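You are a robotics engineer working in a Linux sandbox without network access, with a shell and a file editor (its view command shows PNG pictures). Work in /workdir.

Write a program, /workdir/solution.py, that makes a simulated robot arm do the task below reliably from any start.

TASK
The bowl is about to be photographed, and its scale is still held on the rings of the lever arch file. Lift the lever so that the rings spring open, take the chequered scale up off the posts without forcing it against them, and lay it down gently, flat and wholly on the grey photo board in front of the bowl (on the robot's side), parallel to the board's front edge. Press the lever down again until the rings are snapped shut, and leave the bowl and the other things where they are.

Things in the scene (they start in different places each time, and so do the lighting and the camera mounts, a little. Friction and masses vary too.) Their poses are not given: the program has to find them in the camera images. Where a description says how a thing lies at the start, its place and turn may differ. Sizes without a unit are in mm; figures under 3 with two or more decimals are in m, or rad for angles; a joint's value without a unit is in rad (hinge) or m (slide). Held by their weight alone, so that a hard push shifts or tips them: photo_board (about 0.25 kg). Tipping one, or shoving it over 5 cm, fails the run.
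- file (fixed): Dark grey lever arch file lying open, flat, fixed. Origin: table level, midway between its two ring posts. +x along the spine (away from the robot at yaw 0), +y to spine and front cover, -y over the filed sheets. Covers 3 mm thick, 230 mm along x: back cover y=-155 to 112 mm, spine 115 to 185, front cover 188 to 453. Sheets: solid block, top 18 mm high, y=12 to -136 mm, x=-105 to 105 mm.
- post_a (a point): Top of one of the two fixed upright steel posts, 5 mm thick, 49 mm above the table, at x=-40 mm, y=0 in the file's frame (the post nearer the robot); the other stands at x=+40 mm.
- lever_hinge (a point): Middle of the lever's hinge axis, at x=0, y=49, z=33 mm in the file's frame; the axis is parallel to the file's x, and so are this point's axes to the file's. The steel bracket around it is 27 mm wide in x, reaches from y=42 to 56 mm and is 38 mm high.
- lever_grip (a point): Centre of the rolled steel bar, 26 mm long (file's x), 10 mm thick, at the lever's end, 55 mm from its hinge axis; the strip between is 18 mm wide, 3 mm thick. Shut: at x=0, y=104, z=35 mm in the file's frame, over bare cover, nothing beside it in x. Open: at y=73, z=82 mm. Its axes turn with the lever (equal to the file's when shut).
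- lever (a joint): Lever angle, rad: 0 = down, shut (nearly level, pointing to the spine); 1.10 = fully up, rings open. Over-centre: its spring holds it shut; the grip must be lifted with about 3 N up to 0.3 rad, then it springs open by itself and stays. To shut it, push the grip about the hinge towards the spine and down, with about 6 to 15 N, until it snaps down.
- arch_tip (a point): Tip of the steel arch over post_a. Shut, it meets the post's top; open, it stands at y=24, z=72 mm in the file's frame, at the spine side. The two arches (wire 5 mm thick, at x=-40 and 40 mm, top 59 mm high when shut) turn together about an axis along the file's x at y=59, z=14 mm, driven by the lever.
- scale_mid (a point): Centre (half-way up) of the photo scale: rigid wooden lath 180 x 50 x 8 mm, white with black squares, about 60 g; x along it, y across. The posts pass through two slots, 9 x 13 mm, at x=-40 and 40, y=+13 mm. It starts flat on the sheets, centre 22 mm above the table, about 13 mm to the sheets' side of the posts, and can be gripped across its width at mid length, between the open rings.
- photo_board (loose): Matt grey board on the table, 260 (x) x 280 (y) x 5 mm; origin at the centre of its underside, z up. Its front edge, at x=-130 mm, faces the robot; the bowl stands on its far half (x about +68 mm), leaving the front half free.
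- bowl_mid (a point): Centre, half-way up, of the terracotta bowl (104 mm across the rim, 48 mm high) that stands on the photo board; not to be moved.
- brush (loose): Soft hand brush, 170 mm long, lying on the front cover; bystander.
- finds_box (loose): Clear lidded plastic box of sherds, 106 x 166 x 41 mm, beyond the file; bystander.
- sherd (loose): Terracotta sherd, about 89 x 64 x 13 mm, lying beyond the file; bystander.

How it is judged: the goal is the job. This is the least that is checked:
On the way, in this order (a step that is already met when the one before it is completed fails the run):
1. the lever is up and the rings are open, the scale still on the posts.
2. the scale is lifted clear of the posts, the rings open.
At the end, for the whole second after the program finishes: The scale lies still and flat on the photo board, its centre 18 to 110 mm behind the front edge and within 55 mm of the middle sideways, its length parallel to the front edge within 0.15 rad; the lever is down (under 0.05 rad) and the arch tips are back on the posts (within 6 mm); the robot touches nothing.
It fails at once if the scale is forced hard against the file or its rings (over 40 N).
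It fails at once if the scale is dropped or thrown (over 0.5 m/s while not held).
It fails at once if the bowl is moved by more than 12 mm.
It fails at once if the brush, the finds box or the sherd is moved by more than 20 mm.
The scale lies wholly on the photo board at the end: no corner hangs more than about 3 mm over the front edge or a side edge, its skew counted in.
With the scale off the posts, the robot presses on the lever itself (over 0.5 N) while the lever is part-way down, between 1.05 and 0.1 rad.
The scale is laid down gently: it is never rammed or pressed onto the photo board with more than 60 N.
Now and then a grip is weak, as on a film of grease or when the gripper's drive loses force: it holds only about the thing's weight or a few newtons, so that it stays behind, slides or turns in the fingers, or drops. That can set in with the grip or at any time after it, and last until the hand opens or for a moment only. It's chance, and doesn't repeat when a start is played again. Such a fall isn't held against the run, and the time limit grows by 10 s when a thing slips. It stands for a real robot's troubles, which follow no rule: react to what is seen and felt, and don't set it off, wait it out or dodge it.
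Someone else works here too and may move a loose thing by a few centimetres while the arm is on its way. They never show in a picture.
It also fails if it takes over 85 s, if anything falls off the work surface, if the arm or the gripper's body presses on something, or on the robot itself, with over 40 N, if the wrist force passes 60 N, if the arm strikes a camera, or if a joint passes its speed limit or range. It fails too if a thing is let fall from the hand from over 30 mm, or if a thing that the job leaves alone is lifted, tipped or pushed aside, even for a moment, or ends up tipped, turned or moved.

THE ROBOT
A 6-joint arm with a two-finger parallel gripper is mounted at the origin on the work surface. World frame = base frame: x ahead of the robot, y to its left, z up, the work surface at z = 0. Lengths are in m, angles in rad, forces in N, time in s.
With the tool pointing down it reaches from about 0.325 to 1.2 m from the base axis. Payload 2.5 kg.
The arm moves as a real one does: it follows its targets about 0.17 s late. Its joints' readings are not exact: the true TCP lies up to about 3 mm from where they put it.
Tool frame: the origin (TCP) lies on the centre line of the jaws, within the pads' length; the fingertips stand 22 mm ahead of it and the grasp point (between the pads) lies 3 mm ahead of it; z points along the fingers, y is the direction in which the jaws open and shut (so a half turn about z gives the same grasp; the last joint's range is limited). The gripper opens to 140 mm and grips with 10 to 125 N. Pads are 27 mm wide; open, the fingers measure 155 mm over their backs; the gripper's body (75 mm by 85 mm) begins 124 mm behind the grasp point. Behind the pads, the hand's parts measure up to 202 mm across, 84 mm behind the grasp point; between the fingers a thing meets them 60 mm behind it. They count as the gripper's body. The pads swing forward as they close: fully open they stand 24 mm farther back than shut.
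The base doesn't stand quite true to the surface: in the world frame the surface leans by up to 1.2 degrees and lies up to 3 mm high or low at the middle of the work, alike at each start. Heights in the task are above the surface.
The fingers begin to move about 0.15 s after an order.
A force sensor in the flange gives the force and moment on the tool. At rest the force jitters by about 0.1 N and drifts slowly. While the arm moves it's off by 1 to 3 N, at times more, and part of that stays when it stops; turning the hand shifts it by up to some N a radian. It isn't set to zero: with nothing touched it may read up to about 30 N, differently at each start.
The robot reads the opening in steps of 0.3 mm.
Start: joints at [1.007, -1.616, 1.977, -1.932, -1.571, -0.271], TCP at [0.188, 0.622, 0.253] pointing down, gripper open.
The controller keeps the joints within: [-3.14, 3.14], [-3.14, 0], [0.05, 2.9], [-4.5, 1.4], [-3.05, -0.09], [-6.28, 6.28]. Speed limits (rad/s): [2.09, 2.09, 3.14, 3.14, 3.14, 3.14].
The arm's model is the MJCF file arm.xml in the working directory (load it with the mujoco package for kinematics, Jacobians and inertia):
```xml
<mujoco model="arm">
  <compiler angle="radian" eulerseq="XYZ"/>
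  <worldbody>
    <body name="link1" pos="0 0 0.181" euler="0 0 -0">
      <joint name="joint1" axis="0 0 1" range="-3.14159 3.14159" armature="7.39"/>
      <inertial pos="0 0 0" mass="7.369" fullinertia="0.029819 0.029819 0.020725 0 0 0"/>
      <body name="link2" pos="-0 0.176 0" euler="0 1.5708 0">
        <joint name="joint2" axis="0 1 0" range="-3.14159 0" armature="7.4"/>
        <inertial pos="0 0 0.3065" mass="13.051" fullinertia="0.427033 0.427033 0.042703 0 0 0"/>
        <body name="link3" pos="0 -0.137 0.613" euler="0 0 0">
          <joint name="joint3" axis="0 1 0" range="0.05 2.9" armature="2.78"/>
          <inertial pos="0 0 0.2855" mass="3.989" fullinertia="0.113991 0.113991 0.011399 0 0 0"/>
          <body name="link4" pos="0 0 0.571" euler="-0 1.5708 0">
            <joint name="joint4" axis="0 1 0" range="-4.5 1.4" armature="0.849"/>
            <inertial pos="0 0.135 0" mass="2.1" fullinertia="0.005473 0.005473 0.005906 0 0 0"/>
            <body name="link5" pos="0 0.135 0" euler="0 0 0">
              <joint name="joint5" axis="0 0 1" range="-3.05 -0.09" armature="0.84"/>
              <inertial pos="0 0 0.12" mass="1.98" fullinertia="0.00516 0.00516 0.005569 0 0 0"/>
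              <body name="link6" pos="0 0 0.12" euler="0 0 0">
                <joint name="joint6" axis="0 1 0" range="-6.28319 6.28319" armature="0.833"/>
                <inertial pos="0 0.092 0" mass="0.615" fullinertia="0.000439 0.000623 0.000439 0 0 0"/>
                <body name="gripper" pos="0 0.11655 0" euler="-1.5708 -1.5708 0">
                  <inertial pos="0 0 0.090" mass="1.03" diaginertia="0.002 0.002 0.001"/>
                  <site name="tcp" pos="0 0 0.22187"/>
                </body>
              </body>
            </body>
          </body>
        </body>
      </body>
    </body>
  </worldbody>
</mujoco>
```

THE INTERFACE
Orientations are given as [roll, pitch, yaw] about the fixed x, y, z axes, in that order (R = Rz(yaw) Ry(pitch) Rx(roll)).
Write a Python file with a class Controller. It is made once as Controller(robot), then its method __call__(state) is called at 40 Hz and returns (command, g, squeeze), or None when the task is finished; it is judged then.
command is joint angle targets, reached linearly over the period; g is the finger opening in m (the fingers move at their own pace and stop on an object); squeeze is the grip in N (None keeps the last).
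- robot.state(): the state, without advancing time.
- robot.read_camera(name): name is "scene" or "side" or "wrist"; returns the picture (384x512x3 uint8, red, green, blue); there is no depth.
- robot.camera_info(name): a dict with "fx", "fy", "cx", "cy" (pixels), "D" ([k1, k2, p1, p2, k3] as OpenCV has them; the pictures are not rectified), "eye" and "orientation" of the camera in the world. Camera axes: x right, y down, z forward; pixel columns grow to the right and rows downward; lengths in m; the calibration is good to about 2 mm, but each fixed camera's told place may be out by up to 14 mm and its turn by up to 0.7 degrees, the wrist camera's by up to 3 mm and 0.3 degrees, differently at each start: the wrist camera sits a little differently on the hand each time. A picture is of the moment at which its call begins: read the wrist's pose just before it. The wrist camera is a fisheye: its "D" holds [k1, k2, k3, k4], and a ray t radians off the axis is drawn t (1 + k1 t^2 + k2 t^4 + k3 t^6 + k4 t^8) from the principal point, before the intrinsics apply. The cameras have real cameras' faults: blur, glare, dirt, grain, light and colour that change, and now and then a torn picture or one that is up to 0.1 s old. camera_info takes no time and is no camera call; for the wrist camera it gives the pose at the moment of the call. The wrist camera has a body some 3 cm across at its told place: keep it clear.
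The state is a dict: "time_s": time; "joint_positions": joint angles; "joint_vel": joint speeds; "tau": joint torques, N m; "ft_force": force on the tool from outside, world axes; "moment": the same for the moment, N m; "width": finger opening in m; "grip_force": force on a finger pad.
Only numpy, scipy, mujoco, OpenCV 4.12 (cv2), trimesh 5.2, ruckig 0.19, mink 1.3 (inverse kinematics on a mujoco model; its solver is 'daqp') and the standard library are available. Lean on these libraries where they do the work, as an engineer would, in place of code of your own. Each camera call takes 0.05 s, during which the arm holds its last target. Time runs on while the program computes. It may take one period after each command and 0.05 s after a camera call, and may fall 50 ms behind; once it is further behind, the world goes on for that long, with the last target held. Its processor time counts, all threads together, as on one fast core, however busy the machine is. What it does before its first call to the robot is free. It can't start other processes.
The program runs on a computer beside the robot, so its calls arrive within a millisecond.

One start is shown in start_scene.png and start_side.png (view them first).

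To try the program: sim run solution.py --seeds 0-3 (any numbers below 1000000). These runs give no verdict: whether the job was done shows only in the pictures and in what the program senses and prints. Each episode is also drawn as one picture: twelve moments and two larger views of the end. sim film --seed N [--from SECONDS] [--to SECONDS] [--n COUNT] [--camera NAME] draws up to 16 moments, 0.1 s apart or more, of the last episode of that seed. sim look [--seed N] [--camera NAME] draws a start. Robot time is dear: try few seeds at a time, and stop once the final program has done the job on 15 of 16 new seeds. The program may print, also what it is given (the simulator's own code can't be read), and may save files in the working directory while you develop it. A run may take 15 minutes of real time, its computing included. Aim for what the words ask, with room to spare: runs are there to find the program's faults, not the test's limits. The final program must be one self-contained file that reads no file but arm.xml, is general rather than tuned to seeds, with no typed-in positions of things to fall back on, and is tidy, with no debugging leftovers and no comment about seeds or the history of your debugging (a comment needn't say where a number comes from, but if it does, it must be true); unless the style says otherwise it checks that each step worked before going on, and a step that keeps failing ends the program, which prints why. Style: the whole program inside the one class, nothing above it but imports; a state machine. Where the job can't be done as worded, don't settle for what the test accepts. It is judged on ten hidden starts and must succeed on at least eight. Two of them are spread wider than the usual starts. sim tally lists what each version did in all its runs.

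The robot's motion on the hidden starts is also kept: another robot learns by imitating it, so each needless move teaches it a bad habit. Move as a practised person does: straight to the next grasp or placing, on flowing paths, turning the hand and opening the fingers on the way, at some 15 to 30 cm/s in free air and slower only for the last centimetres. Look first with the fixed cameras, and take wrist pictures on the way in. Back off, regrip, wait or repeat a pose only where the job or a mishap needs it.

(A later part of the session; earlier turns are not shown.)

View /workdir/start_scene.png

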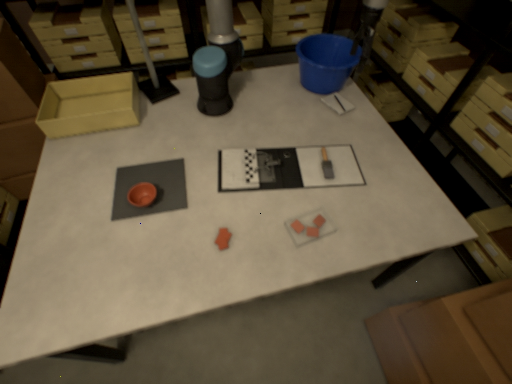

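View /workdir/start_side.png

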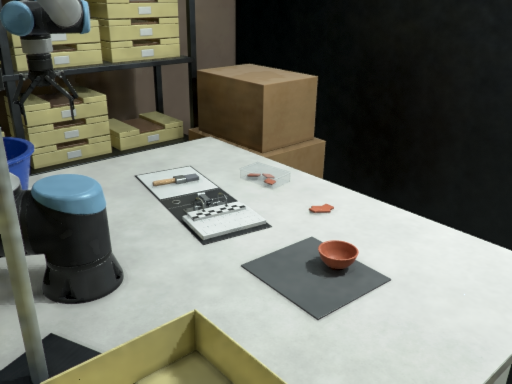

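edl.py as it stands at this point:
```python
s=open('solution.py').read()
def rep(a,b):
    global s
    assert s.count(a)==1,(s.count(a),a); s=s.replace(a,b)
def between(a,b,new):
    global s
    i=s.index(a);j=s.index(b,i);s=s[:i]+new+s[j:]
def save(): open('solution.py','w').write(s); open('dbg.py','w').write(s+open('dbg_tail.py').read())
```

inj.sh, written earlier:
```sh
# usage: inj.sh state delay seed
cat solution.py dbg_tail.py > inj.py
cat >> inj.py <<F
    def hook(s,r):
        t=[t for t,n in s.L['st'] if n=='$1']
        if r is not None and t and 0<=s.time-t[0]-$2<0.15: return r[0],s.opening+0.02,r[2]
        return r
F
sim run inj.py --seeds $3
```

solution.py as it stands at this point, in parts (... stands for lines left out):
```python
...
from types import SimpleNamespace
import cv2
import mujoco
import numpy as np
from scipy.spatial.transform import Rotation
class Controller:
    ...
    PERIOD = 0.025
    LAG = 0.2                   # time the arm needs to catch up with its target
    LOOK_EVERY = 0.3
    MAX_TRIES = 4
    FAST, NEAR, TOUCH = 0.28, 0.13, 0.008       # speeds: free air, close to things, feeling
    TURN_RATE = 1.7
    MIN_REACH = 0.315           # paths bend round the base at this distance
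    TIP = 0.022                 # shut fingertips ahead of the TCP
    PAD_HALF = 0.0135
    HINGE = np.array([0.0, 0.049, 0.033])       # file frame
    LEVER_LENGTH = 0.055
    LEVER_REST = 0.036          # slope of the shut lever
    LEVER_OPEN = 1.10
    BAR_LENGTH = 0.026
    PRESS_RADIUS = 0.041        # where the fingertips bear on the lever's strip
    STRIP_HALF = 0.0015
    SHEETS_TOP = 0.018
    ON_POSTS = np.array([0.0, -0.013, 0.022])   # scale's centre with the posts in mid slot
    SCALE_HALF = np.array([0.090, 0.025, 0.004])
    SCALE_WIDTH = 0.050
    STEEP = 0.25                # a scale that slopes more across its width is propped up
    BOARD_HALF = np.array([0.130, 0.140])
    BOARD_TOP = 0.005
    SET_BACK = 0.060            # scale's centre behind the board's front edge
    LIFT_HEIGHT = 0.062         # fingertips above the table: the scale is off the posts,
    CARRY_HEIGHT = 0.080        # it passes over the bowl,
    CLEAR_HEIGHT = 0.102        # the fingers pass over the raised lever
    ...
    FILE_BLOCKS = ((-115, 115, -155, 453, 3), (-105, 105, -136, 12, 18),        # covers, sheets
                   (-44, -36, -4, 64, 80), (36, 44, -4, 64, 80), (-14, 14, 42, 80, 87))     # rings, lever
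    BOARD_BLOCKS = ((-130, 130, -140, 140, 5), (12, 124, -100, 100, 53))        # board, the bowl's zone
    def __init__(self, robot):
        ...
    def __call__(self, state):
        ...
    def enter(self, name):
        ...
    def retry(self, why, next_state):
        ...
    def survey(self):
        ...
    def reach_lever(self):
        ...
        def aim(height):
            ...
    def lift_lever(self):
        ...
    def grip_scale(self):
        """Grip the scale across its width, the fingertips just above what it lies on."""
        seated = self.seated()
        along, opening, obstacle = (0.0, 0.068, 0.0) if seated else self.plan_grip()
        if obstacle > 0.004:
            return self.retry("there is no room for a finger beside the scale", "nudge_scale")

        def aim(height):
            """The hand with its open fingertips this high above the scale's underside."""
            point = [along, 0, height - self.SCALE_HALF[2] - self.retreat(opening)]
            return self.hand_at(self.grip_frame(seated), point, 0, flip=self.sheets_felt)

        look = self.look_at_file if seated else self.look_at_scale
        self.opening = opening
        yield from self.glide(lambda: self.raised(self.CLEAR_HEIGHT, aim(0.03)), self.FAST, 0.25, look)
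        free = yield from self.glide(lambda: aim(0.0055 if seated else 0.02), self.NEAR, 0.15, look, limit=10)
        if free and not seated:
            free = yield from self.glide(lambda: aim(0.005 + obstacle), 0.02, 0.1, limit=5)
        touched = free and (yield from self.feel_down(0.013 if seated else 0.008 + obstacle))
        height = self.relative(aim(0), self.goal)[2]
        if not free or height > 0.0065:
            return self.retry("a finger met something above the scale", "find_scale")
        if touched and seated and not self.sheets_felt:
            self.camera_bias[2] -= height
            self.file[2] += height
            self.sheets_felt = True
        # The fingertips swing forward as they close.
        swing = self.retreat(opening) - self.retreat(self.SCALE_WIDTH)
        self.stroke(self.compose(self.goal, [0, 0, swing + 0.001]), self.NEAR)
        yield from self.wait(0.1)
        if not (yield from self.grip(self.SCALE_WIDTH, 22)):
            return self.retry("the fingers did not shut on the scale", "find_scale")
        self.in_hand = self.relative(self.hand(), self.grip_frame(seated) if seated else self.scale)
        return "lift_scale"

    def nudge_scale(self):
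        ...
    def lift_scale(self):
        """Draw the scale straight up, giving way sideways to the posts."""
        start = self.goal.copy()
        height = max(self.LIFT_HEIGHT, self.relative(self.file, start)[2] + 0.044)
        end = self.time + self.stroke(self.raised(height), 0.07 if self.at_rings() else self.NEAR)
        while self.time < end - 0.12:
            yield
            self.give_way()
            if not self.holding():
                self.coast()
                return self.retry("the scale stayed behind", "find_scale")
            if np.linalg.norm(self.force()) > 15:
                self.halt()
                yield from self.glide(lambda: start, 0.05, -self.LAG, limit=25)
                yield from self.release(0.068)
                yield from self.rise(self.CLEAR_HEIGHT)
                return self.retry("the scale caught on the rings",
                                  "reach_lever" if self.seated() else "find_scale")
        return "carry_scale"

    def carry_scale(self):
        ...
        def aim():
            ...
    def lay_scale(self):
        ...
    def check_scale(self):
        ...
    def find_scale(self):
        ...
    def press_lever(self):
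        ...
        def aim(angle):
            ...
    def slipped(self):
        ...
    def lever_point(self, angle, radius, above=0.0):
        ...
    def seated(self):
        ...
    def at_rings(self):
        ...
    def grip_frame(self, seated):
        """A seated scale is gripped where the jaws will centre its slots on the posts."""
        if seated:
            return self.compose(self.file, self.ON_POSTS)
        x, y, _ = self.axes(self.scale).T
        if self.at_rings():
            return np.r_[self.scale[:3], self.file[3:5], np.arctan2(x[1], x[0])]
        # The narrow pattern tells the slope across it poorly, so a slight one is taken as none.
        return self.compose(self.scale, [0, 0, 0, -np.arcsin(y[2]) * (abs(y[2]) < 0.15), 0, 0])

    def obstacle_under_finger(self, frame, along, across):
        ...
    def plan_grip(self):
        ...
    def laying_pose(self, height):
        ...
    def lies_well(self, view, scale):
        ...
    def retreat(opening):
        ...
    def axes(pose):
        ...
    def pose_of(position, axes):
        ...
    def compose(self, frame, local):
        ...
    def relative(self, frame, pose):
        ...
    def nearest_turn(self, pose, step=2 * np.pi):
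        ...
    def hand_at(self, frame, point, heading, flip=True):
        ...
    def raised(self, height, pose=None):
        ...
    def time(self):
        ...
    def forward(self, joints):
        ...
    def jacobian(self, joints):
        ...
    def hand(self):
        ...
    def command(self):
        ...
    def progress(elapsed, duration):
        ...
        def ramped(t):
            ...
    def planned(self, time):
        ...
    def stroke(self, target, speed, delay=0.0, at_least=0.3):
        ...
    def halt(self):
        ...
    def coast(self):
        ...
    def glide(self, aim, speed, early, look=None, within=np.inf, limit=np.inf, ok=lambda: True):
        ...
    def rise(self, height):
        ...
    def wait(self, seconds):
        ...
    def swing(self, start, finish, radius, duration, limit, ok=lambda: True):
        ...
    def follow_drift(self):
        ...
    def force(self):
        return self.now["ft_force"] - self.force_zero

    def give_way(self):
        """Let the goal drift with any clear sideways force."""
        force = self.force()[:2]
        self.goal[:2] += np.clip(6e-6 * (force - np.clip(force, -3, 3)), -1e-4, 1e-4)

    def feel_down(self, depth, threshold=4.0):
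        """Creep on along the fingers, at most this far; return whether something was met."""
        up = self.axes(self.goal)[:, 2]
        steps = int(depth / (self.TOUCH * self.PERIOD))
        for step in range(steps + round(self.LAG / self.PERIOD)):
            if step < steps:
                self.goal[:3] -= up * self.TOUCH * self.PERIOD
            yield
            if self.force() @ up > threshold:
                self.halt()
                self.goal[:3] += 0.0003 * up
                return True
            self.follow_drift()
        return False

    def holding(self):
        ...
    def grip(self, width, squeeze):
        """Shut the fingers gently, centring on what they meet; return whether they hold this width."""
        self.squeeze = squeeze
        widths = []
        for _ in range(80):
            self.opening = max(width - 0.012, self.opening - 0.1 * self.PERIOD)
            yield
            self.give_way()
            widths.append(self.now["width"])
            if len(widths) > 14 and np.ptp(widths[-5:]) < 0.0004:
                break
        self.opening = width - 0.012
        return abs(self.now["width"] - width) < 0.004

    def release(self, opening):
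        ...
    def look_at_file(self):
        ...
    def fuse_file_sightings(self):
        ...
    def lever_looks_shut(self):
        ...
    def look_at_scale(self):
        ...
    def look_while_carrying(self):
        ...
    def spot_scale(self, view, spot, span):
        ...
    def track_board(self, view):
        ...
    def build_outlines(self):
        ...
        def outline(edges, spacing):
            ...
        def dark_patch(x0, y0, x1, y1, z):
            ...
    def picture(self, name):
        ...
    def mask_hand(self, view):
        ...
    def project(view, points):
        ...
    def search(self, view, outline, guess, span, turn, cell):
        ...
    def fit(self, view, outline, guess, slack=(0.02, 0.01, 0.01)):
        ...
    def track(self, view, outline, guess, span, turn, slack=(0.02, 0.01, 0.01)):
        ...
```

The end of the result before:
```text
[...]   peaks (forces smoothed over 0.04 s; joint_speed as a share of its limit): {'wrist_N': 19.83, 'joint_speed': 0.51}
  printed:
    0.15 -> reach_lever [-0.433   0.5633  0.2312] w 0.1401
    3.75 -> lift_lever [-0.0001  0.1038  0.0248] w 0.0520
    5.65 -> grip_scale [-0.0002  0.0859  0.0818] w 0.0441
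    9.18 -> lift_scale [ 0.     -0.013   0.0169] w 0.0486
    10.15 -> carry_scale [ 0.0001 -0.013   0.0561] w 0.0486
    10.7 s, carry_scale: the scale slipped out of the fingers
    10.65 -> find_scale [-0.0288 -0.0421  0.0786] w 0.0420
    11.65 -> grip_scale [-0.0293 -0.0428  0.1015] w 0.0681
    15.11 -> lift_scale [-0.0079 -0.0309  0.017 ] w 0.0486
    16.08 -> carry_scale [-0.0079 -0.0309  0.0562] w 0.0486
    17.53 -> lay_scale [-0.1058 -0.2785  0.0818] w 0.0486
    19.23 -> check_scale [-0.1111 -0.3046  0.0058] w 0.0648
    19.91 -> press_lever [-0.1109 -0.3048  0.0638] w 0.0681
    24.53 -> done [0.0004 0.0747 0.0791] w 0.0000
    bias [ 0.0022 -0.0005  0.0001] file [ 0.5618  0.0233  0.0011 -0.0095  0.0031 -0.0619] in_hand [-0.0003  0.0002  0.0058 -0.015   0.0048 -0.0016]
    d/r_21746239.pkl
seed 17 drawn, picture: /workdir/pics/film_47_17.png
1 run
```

```bash
cd /workdir; python pl.py d/r_21743508.pkl 13,14,15,16 | grep -v file | awk '$(NF-3)>0.9' | cut -c1-110 | head -24; python - <<'E'
import pickle,numpy as np
np.set_printoptions(suppress=True,linewidth=200)
T=np.array(pickle.load(open('d/r_21743508.pkl','rb'))['t']);k=(T[:,0]>14.6)&(T[:,0]<16.3)
print(np.c_[T[k,0],T[k,1:4]*1e3,T[k,4:6],T[k,13:16]-T[k,16:19],T[k,19]*1e3,T[k,20]].round(2)[::2])
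E
```

View /workdir/m.png

```text
15 12.45 grip_scale scale [ 0.3941 -0.0257  0.0189  0.2326 -0.0152 -0.3184] 0.96 True v 0.11
[[ 14.62 394.04 -23.23  10.72   0.22  -0.    -0.11   0.03  -0.26  69.92   0.  ]
 [ 14.68 394.05 -23.15  10.34   0.22  -0.    -0.31  -0.02  -0.25  69.92   0.  ]
 [ 14.72 394.04 -23.06   9.94   0.22  -0.    -0.01  -0.12  -0.04  69.92   0.  ]
 [ 14.78 394.05 -22.98   9.55   0.22  -0.    -0.01  -0.1    0.33  69.92   0.11]
 [ 14.82 394.09 -22.93   9.19   0.22  -0.    -0.4   -0.82   2.86  69.92   1.44]
 [ 14.88 394.19 -22.93   8.9    0.22  -0.    -2.87  -0.9    8.67  69.92   4.37]
 [ 14.92 394.26 -22.95   8.78   0.22  -0.    -4.48  -0.58  10.46  69.92   5.51]
 [ 14.98 394.19 -22.98   8.96   0.22  -0.    -2.63  -0.77   5.32  69.92   2.84]
 [ 15.02 394.14 -23.03   9.3    0.22  -0.    -0.71  -0.11   0.56  69.92   0.58]
 [ 15.08 394.1  -23.1    9.87   0.22  -0.     0.39   0.32  -0.51  69.92   0.  ]
 [ 15.12 394.1  -23.26  10.64   0.22  -0.     0.53   0.21  -0.53  68.1    0.  ]
 [ 15.18 394.13 -23.44  11.41   0.22  -0.     0.27   0.45  -0.71  63.23   0.01]
 [ 15.22 394.22 -23.52  12.02   0.22  -0.     0.9    2.83   2.79  58.06   1.6 ]
 [ 15.28 394.51 -23.28  12.54   0.22  -0.01   1.71  12.25  13.83  53.5    7.05]
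 [ 15.32 394.94 -22.85  13.03   0.22  -0.01   2.23  13.8   26.32  49.25  24.26]
 [ 15.38 395.04 -23.41  13.29   0.22  -0.01   0.67   7.96  17.33  48.94  23.51]
 [ 15.42 395.01 -23.51  13.36   0.22  -0.01   1.46   7.38  15.23  48.94  23.33]
 [ 15.48 395.   -23.49  13.39   0.22  -0.01   1.81   6.48  13.44  48.94  23.26]
 [ 15.52 395.04 -23.5   13.44   0.22  -0.01   0.23   4.25  10.6   48.94  23.68]
 [ 15.58 395.13 -23.5   13.51   0.22  -0.01  -0.86   3.03   8.32  48.94  23.61]
 [ 15.62 395.15 -23.48  13.54   0.22  -0.01  -0.46   2.26   6.87  48.94  23.7 ]
 [ 15.68 395.14 -23.48  13.53   0.22  -0.01  -0.42   2.21   6.26  48.94  23.85]
 [ 15.72 395.08 -23.49  13.5    0.22  -0.01   0.03   1.89   6.24  48.94  24.1 ]
 [ 15.78 395.03 -23.5   13.47   0.22  -0.01   0.46   1.9    5.7   48.94  24.34]
 [ 15.82 395.01 -23.51  13.45   0.22  -0.01   0.37   1.58   5.8   48.94  24.41]
 [ 15.88 395.   -23.51  13.45   0.22  -0.01   0.75   1.83   5.16  48.94  24.44]
 [ 15.92 394.99 -23.52  13.44   0.22  -0.01   0.62   1.89   4.59  48.94  24.44]
 [ 15.98 394.98 -23.51  13.44   0.22  -0.01   0.74   1.53   4.61  48.94  24.43]
 [ 16.02 394.98 -23.51  13.44   0.22  -0.01   0.86   1.63   4.58  48.94  24.41]
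 [ 16.08 394.99 -23.51  13.44   0.22  -0.01   0.93   1.85   4.91  48.94  24.38]
 [ 16.12 394.84 -23.63  13.36   0.22  -0.01   0.68  -2.25  -8.83  52.9    0.01]
 [ 16.18 394.33 -23.52  13.02   0.22  -0.    -0.46  -2.62  -9.31  65.06   0.  ]
 [ 16.23 394.17 -23.43  12.89   0.22  -0.    -0.31  -2.53  -8.67  67.79   0.  ]
 [ 16.27 394.13 -23.41  12.86   0.22  -0.     0.05  -2.26  -7.64  68.1    0.  ]]
```

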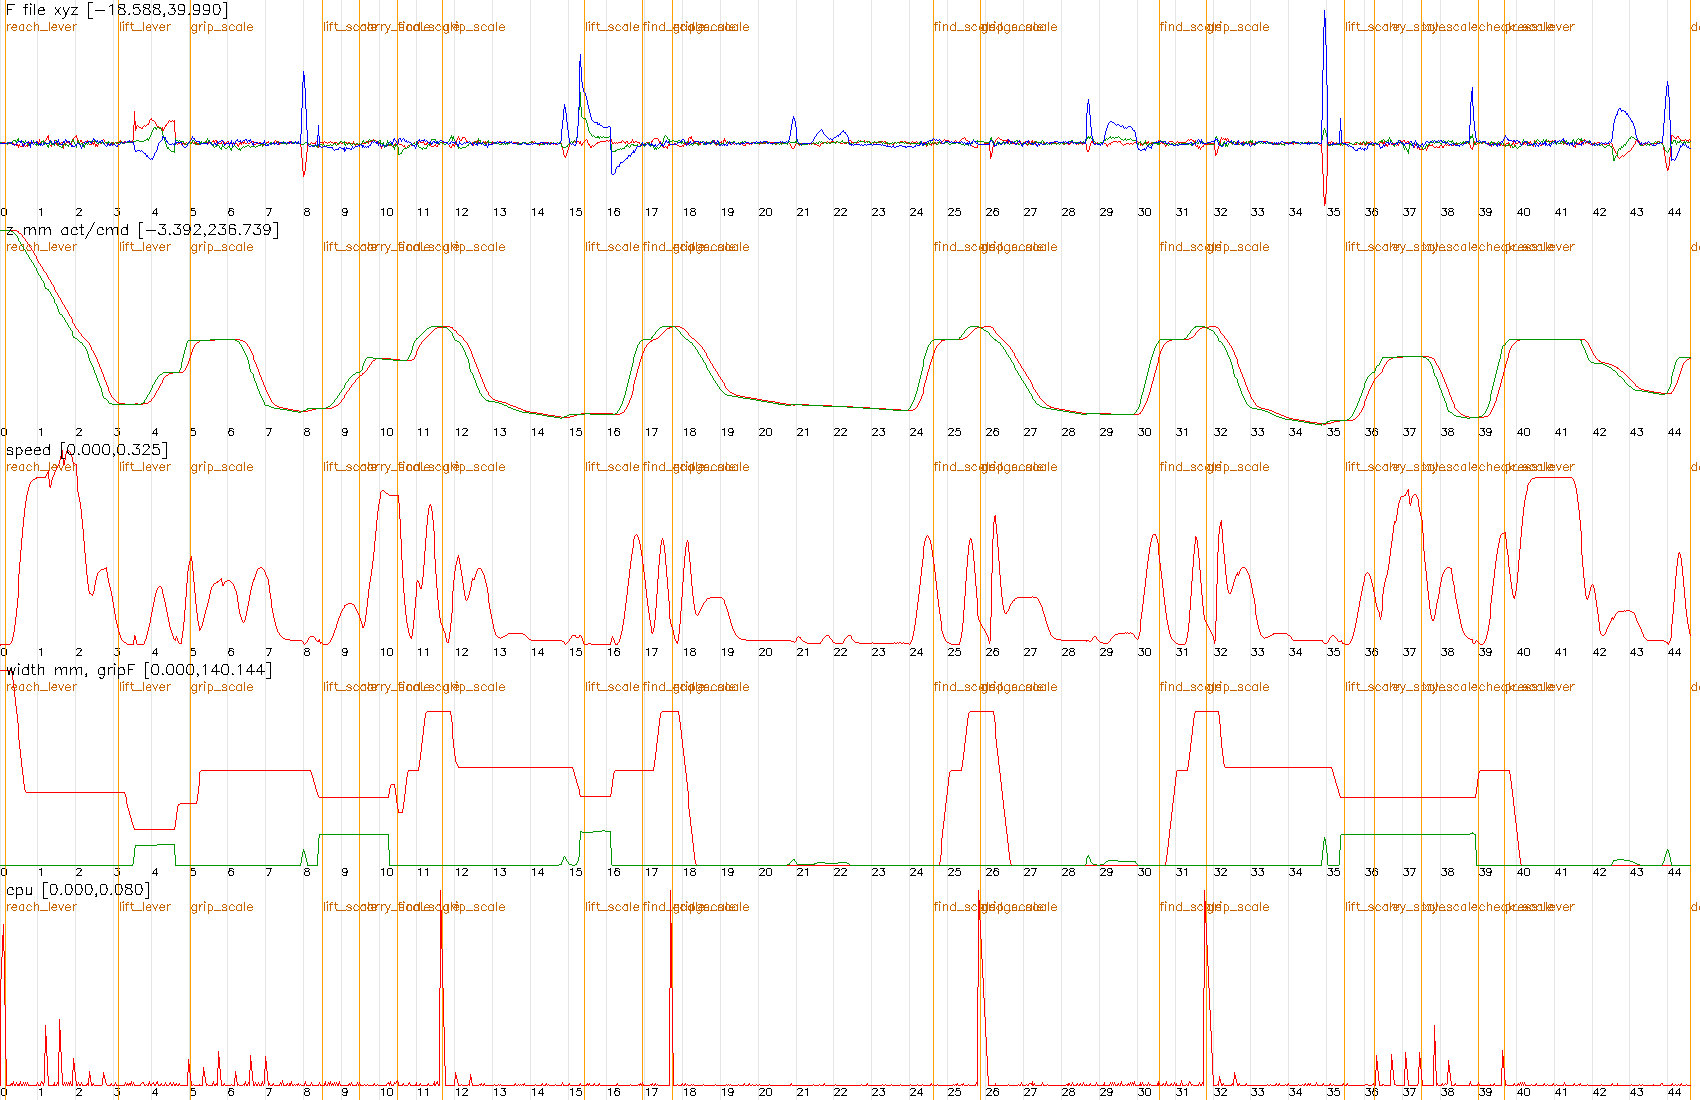

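```bash
cd /workdir; python - <<'E'
from edl import *
rep("if np.linalg.norm(self.force()) > 15:","if self.force()[2] < -12 or np.linalg.norm(self.force()[:2]) > 20:")
rep("""        if free and not seated:
            free = yield from self.glide(lambda: aim(0.005 + obstacle), 0.02, 0.1, limit=5)
        touched = free and (yield from self.feel_down(0.013 if seated else 0.008 + obstacle))
""","""        if seated:
            touched = free and (yield from self.feel_down(0.013))
        else:
            # What a fallen scale lies on is less well known, and may be the hard table.
            free = free and (yield from self.glide(lambda: aim(0.005 + obstacle), 0.02, 0.1, limit=5))
            touched = free and (yield from self.feel_down(0.008 + obstacle, speed=0.005))
""")
rep("def feel_down(self, depth, threshold=4.0):","def feel_down(self, depth, threshold=4.0, speed=TOUCH):")
rep("int(depth / (self.TOUCH * self.PERIOD))","int(depth / (speed * self.PERIOD))")
rep("up * self.TOUCH * self.PERIOD","up * speed * self.PERIOD")
save()
E
bash inj.sh carry_scale 0.62 7 | grep -v -- '->'; sim run solution.py --seeds 100-107
```

```text
seed 7: ran (26.1 s)
  peaks (forces smoothed over 0.04 s; joint_speed as a share of its limit): {'wrist_N': 27.21, 'joint_speed': 0.61}
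  printed:
    10.5 s, carry_scale: the scale slipped out of the fingers
    bias [ 0.     -0.0002 -0.0003] file [ 0.452   0.1291  0.0008 -0.0139  0.002  -0.1195] in_hand [-0.0002  0.0003  0.0058  0.0755  0.0066  0.0137]
    d/r_21750943.pkl
seed 7 drawn, picture: /workdir/pics/film_48_7.png
1 run
seed 100: ran (20.25 s)
  peaks (forces smoothed over 0.04 s; joint_speed as a share of its limit): {'wrist_N': 19.93, 'joint_speed': 0.51}
seed 101: ran (21.2 s)
  peaks (forces smoothed over 0.04 s; joint_speed as a share of its limit): {'wrist_N': 16.49, 'joint_speed': 0.53}
seed 102: ran (19.72 s)
  peaks (forces smoothed over 0.04 s; joint_speed as a share of its limit): {'wrist_N': 20.68, 'joint_speed': 0.52}
seed 103: ran (20.07 s)
  peaks (forces smoothed over 0.04 s; joint_speed as a share of its limit): {'wrist_N': 18.6, 'joint_speed': 0.52}
seed 104: ran (19.72 s)
  peaks (forces smoothed over 0.04 s; joint_speed as a share of its limit): {'wrist_N': 17.44, 'joint_speed': 0.51}
seed 105: ran (23.42 s)
  peaks (forces smoothed over 0.04 s; joint_speed as a share of its limit): {'wrist_N': 30.13, 'joint_speed': 0.52}
  printed:
    4.7 s, lift_lever: the lever did not come up with the fingers
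seed 106: ran (19.82 s)
  peaks (forces smoothed over 0.04 s; joint_speed as a share of its limit): {'wrist_N': 21.0, 'joint_speed': 0.5}
seed 107: ran (20.15 s)
  peaks (forces smoothed over 0.04 s; joint_speed as a share of its limit): {'wrist_N': 15.22, 'joint_speed': 0.52}
seed 100 drawn, picture: /workdir/pics/film_56_100.png
seed 101 drawn, picture: /workdir/pics/film_56_101.png
seed 102 drawn, picture: /workdir/pics/film_56_102.png
seed 103 drawn, picture: /workdir/pics/film_56_103.png
seed 104 drawn, picture: /workdir/pics/film_56_104.png
seed 105 drawn, picture: /workdir/pics/film_56_105.png
seed 106 drawn, picture: /workdir/pics/film_56_106.png
seed 107 drawn, picture: /workdir/pics/film_56_107.png
8 run
```

```bash
cd /workdir; cat > mo.py <<'E'
import cv2,sys,numpy as np
I=[]
for f in sys.argv[1:]:
    i=cv2.imread(f)[675:];a=np.hstack([i[0:300,130:470],i[130:430,720:1140]]);a=cv2.resize(a,None,fx=1.3,fy=1.3,interpolation=cv2.INTER_CUBIC);a=(a*min(2.5,225/np.percentile(a,90))).clip(0,255).astype('u1');cv2.putText(a,f[-7:-4],(5,20),0,.7,(0,0,255),2);I.append(a)
cv2.imwrite('m.png',np.vstack([np.hstack(I[i:i+2]) for i in range(0,len(I),2)]))
E
python mo.py pics/film_56_10*.png; sim film --seed 105 --from 3.0 --to 5.2 --n 12 --camera wrist
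```

View /workdir/m.png

View /workdir/pics/part_2_105.png

```text
picture: /workdir/pics/part_2_105.png
```

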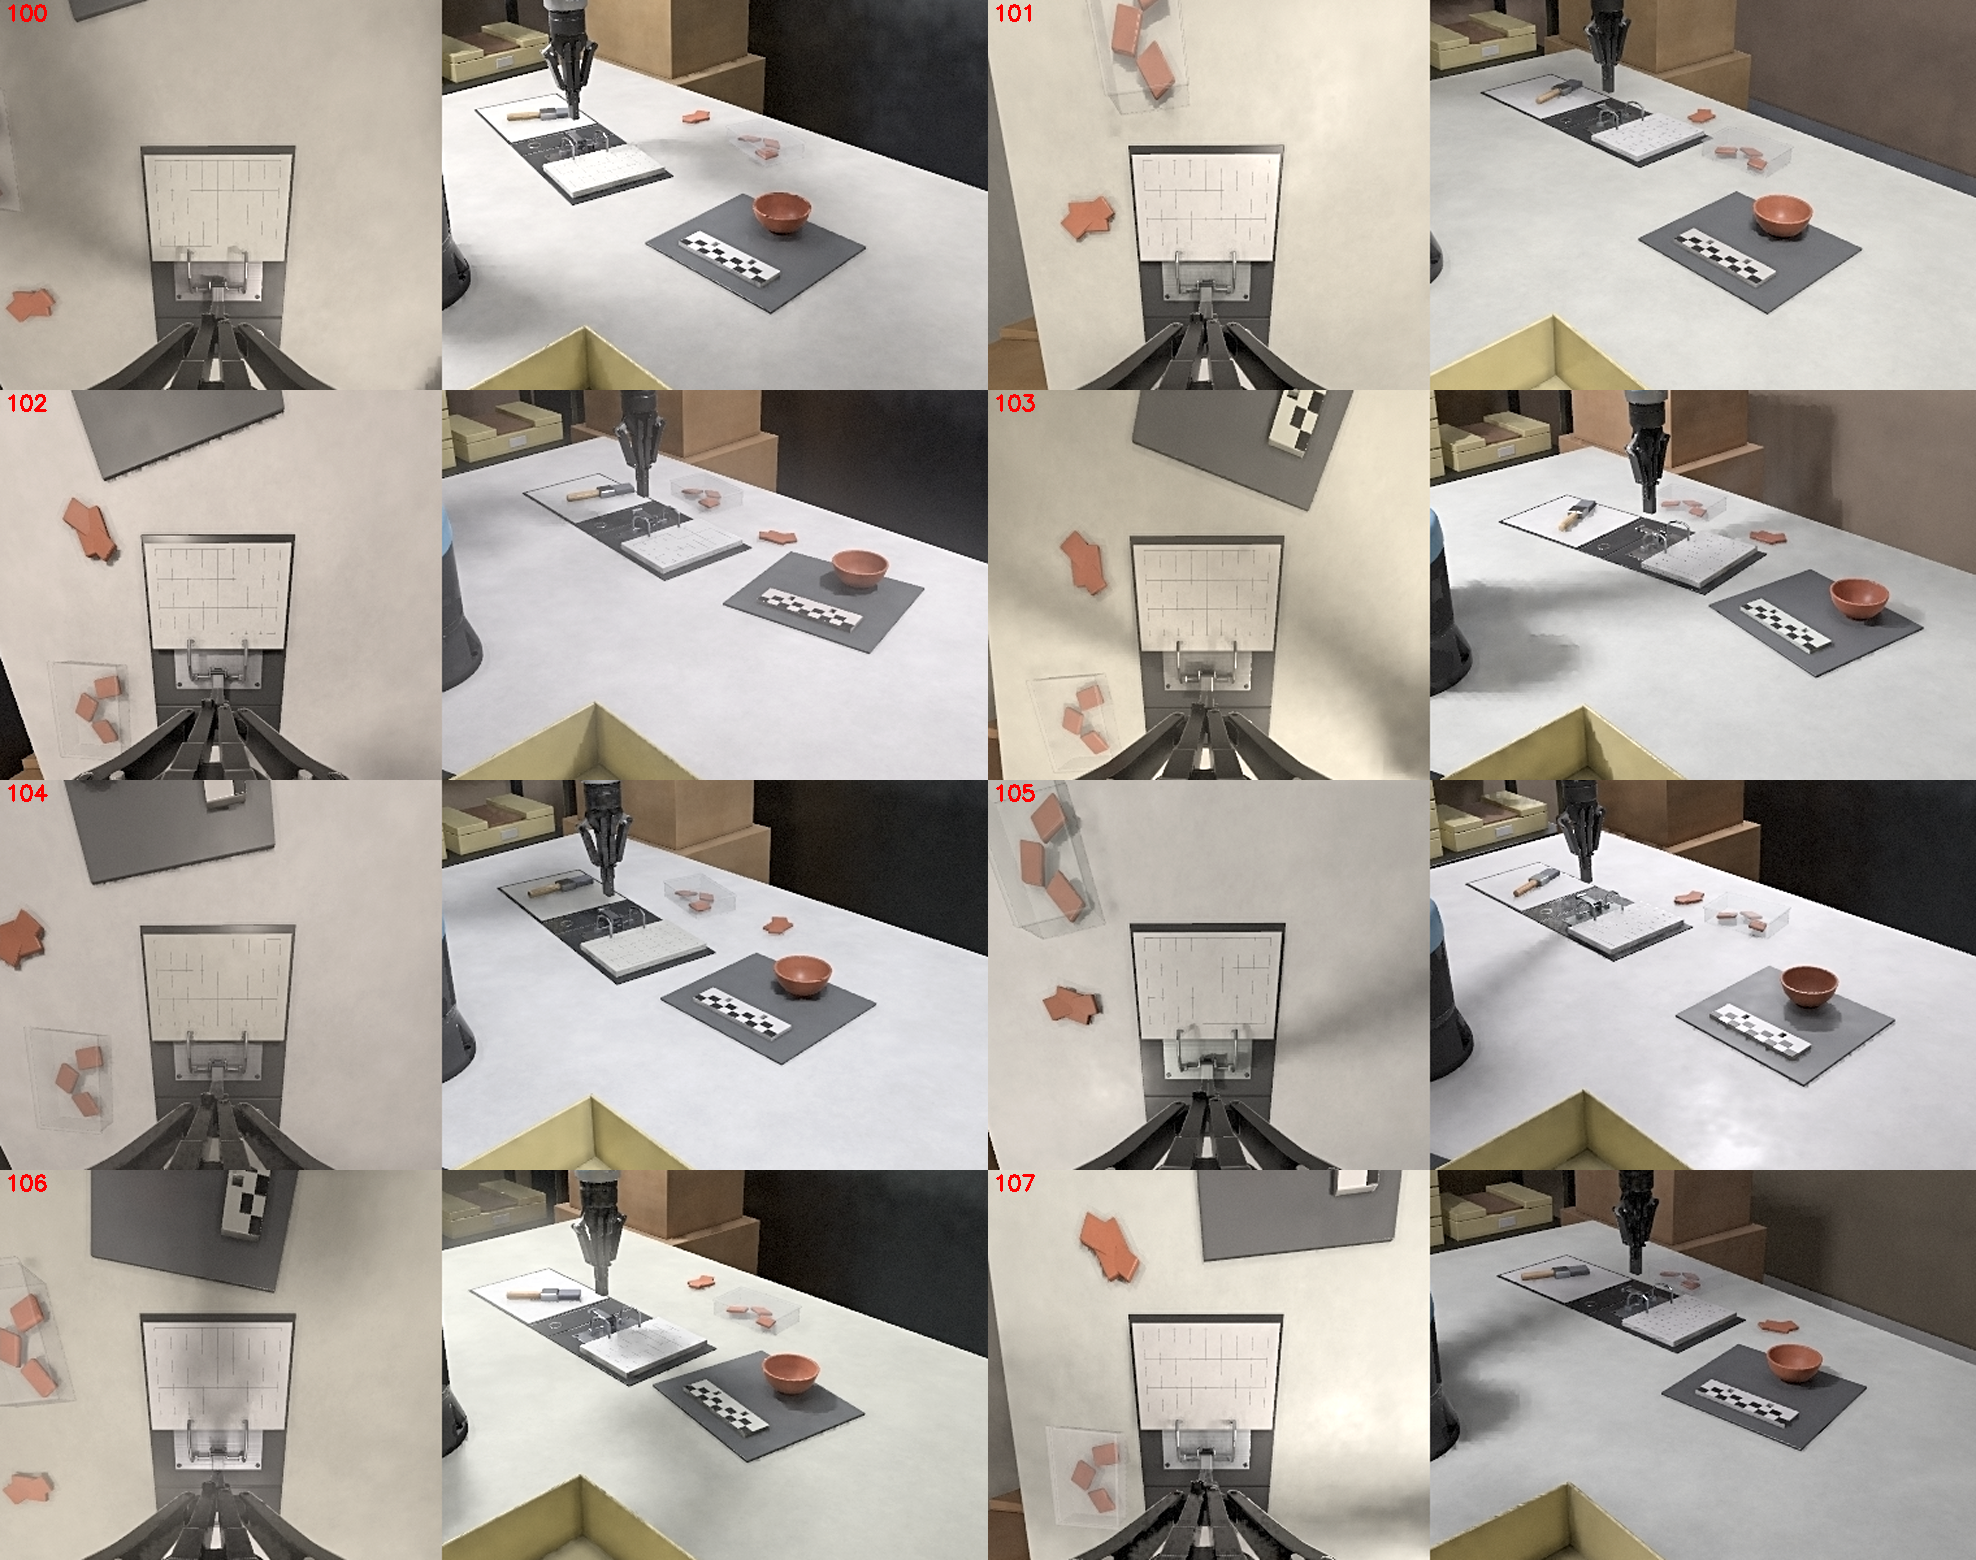

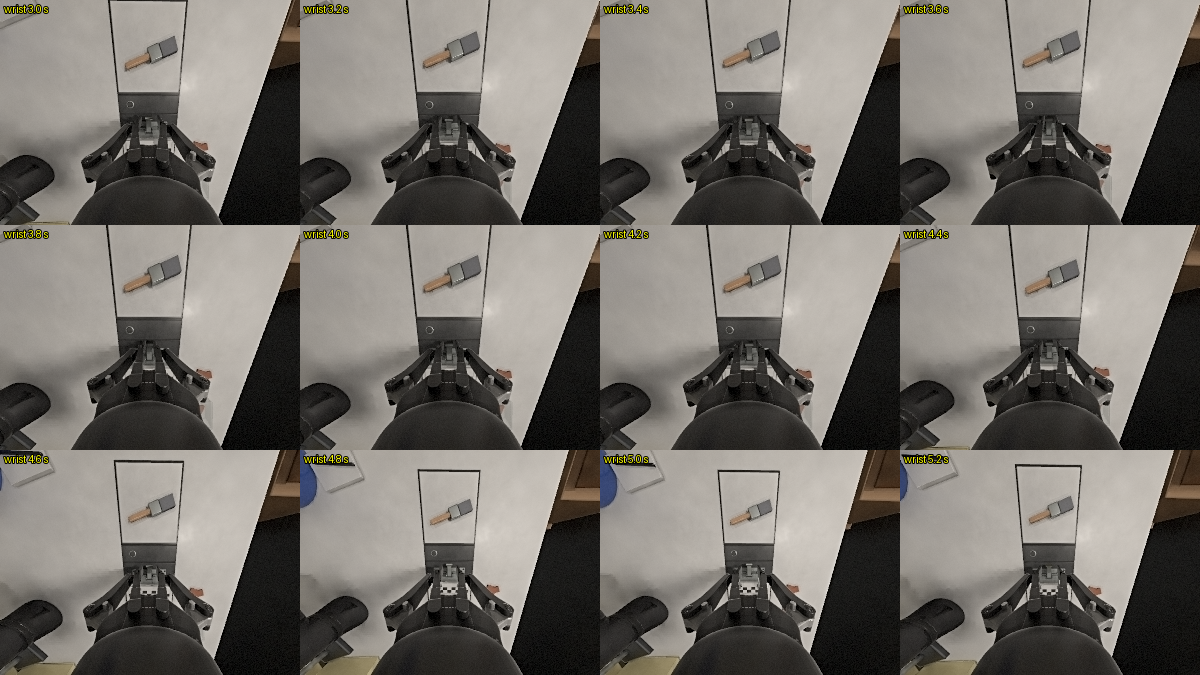

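```bash
cd /workdir; sim run dbg.py --seeds 105 | head -20; python pl.py | head -9; python - <<'E'
import pickle,numpy as np,glob,os
np.set_printoptions(suppress=True,linewidth=200)
T=np.array(pickle.load(open(max(glob.glob('d/r_*'),key=os.path.getmtime),'rb'))['t']);k=(T[:,0]>3.4)&(T[:,0]<4.1)
print(np.c_[T[k,0],T[k,1:4]*1e3,T[k,7:10]*1e3,T[k,13:16]-T[k,16:19],T[k,19]*1e3,T[k,20]].round(2))
E
```

```text
seed 105: ran (23.42 s)
  peaks (forces smoothed over 0.04 s; joint_speed as a share of its limit): {'wrist_N': 30.13, 'joint_speed': 0.52}
  printed:
    0.15 -> reach_lever [-0.3504  0.4543  0.2312] w 0.1401
    3.25 -> lift_lever [-0.0001  0.1039  0.0247] w 0.0520
    4.7 s, lift_lever: the lever did not come up with the fingers
    4.67 -> reach_lever [-0.0013  0.1041  0.0788] w 0.0441
    5.78 -> lift_lever [-0.0002  0.1039  0.0249] w 0.0520
    7.67 -> grip_scale [-0.0007  0.0859  0.0818] w 0.0441
    11.12 -> lift_scale [ 0.     -0.013   0.0169] w 0.0486
    12.10 -> carry_scale [ 0.0001 -0.013   0.0561] w 0.0486
    14.45 -> lay_scale [-0.1241 -0.4991  0.0742] w 0.0486
    16.10 -> check_scale [-0.1122 -0.5366  0.0064] w 0.0648
    16.77 -> press_lever [-0.1121 -0.5368  0.0645] w 0.0681
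    22.12 -> done [0.0004 0.0748 0.0788] w 0.0000
    bias [ 0.0011 -0.0036 -0.0007] file [ 0.5523  0.1718 -0.0007 -0.0101  0.0013  0.0062] in_hand [-0.0002  0.0004  0.0053  0.011   0.0102  0.007 ]
    d/r_21760795.pkl
seed 105 drawn, picture: /workdir/pics/film_57_105.png
1 run
2 1.38 reach_lever file [ 0.5571  0.173  -0.0029 -0.002  -0.0009  0.009 ] 0.3 True v 0.30
3 1.75 reach_lever file [ 0.5564  0.1727 -0.0039 -0.0071 -0.0045  0.0033] 0.34 True v 0.32
4 2.15 reach_lever file [ 0.5563  0.1721 -0.0047 -0.006   0.0011  0.004 ] 0.33 True v 0.31
5 2.52 reach_lever file [ 0.5561  0.1728 -0.0017 -0.0115 -0.0026  0.0065] 0.37 True v 0.09
6 2.90 reach_lever file [ 0.5558  0.1728 -0.0017 -0.0129 -0.0024  0.0071] 0.34 True v 0.13
7 4.78 reach_lever file [ 0.5558  0.1729 -0.0021 -0.0066 -0.0023  0.0071] 0.36 True v 0.13
8 5.17 reach_lever file [ 0.5561  0.1728 -0.0012 -0.0135 -0.0024  0.0076] 0.36 True v 0.09
10 8.07 grip_scale file [ 0.5551  0.1724 -0.0012 -0.0121 -0.0028  0.001 ] 0.38 True v 0.15
11 8.45 grip_scale file [ 0.5559  0.1699 -0.0011 -0.0047  0.0049  0.003 ] 0.36 True v 0.35
[[  3.42 555.36 276.85  19.99 555.39 276.86  19.78  -0.     0.57  -0.06  49.86   0.  ]
 [  3.45 555.36 276.85  19.93 555.39 276.86  19.78  -0.46   0.63  -0.3   47.73   0.  ]
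 [  3.48 555.37 276.85  19.89 555.39 276.86  19.78  -0.57   0.7    0.08  44.99   0.  ]
 [  3.5  555.37 276.86  19.86 555.39 276.86  19.78  -0.2    0.47  -0.06  42.56   0.  ]
 [  3.52 555.38 276.86  19.85 555.39 276.86  19.78  -0.25   0.55  -0.39  40.13   0.  ]
 [  3.55 555.39 276.86  19.83 555.39 276.86  19.78  -0.31   0.56   0.01  37.7    0.  ]
 [  3.58 555.38 276.86  19.82 555.39 276.86  19.78  -0.31   0.68  -0.08  34.96   0.  ]
 [  3.6  555.38 276.86  19.81 555.39 276.86  19.78  -0.4    0.48   0.05  32.53   0.  ]
 [  3.62 555.33 276.87  19.78 555.36 276.86  19.78  -7.4    0.95   4.14  30.1    3.93]
 [  3.65 554.83 276.9   19.58 555.27 276.86  19.78 -18.07   1.31  13.28  27.97   8.9 ]
 [  3.68 554.19 276.93  19.34 555.17 276.86  19.78 -23.94   0.7   21.62  25.84  11.68]
 [  3.7  553.85 276.94  19.25 555.07 276.86  19.78 -23.81   0.14  23.92  25.54  11.99]
 [  3.72 553.8  276.95  19.29 554.97 276.86  19.78 -22.3   -0.18  22.5   25.54  11.94]
 [  3.75 553.79 276.95  19.34 554.87 276.86  19.78 -21.99  -0.4   21.33  25.54  11.94]
 [  3.78 553.76 276.95  19.36 554.77 276.86  19.79 -21.15  -0.34  20.62  25.54  11.96]
 [  3.8  553.73 276.95  19.38 553.73 276.95  19.38 -20.76  -0.35  20.22  25.54  11.97]
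 [  3.82 553.7  276.95  19.39 553.73 276.95  19.38 -20.08  -0.25  19.7   25.23  11.99]
 [  3.85 553.65 276.95  19.4  553.73 276.95  19.38 -19.42  -0.36  19.08  25.23  12.01]
 [  3.88 553.56 276.97  19.4  553.73 276.95  19.38 -17.61  -0.16  18.64  25.23  12.02]
 [  3.9  553.48 276.99  19.41 553.73 276.95  19.38 -16.49  -0.47  18.43  25.23  12.03]
 [  3.92 553.41 277.    19.41 553.73 276.95  19.38 -15.44  -0.11  17.73  25.23  12.05]
 [  3.95 553.37 277.01  19.43 553.73 276.95  19.38 -14.31  -0.19  17.04  25.23  12.07]
 [  3.98 553.44 277.    19.43 553.73 276.95  19.38  -0.46   0.59  -0.49  29.49   0.  ]
 [  4.   553.7  276.97  19.46 553.73 276.95  19.38   0.03   0.64   0.03  35.26   0.  ]
 [  4.03 553.84 276.98  19.5  553.73 276.95  19.39   0.02   0.85   0.06  41.34   0.  ]
 [  4.05 553.88 276.97  19.49 553.73 276.95  19.51   0.17   0.78   0.03  43.47   0.  ]
 [  4.08 553.87 276.96  19.47 553.73 276.95  19.81  -0.11   0.38  -0.16  43.78   0.  ]]
```

```bash
cd /workdir; python - <<'E'
from edl import *
rep("6e-6 * (force - np.clip(force, -3, 3)), -1e-4, 1e-4)","1.3e-5 * (force - np.clip(force, -3, 3)), -2.5e-4, 2.5e-4)")
rep("""            self.opening = max(width - 0.012, self.opening - 0.1 * self.PERIOD)
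""","""            pace = 0.12 if self.opening > width + 0.009 else 0.04
            self.opening = max(width - 0.012, self.opening - pace * self.PERIOD)
""")
rep("np.ptp(widths[-5:]) < 0.0004:","np.ptp(widths[-4:]) < 0.0004 and np.linalg.norm(self.force()[:2]) < 9:")
save()
E
sim run dbg.py --seeds 105 | head -14; python pl.py >/dev/null
```

View /workdir/m.png

```text
seed 105: ran (21.52 s)
  peaks (forces smoothed over 0.04 s; joint_speed as a share of its limit): {'wrist_N': 29.04, 'joint_speed': 0.52}
  printed:
    0.15 -> reach_lever [-0.3504  0.4543  0.2312] w 0.1401
    3.25 -> lift_lever [-0.0001  0.1039  0.0247] w 0.0520
    5.42 -> grip_scale [-0.0028  0.0859  0.0818] w 0.0441
    9.03 -> lift_scale [ 0.0002 -0.013   0.0171] w 0.0486
    10.00 -> carry_scale [ 0.0001 -0.013   0.0561] w 0.0486
    12.35 -> lay_scale [-0.1241 -0.4989  0.0742] w 0.0486
    14.15 -> check_scale [-0.1122 -0.5365  0.0055] w 0.0654
    14.82 -> press_lever [-0.1121 -0.5367  0.0636] w 0.0681
    20.23 -> done [0.0004 0.0748 0.0788] w 0.0000
    bias [ 0.0011 -0.0034 -0.0007] file [ 0.5524  0.1717 -0.0007 -0.0099  0.0023  0.0061] in_hand [-0.0002  0.0002  0.0048  0.0116  0.0094  0.006 ]
    d/r_21764489.pkl
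```

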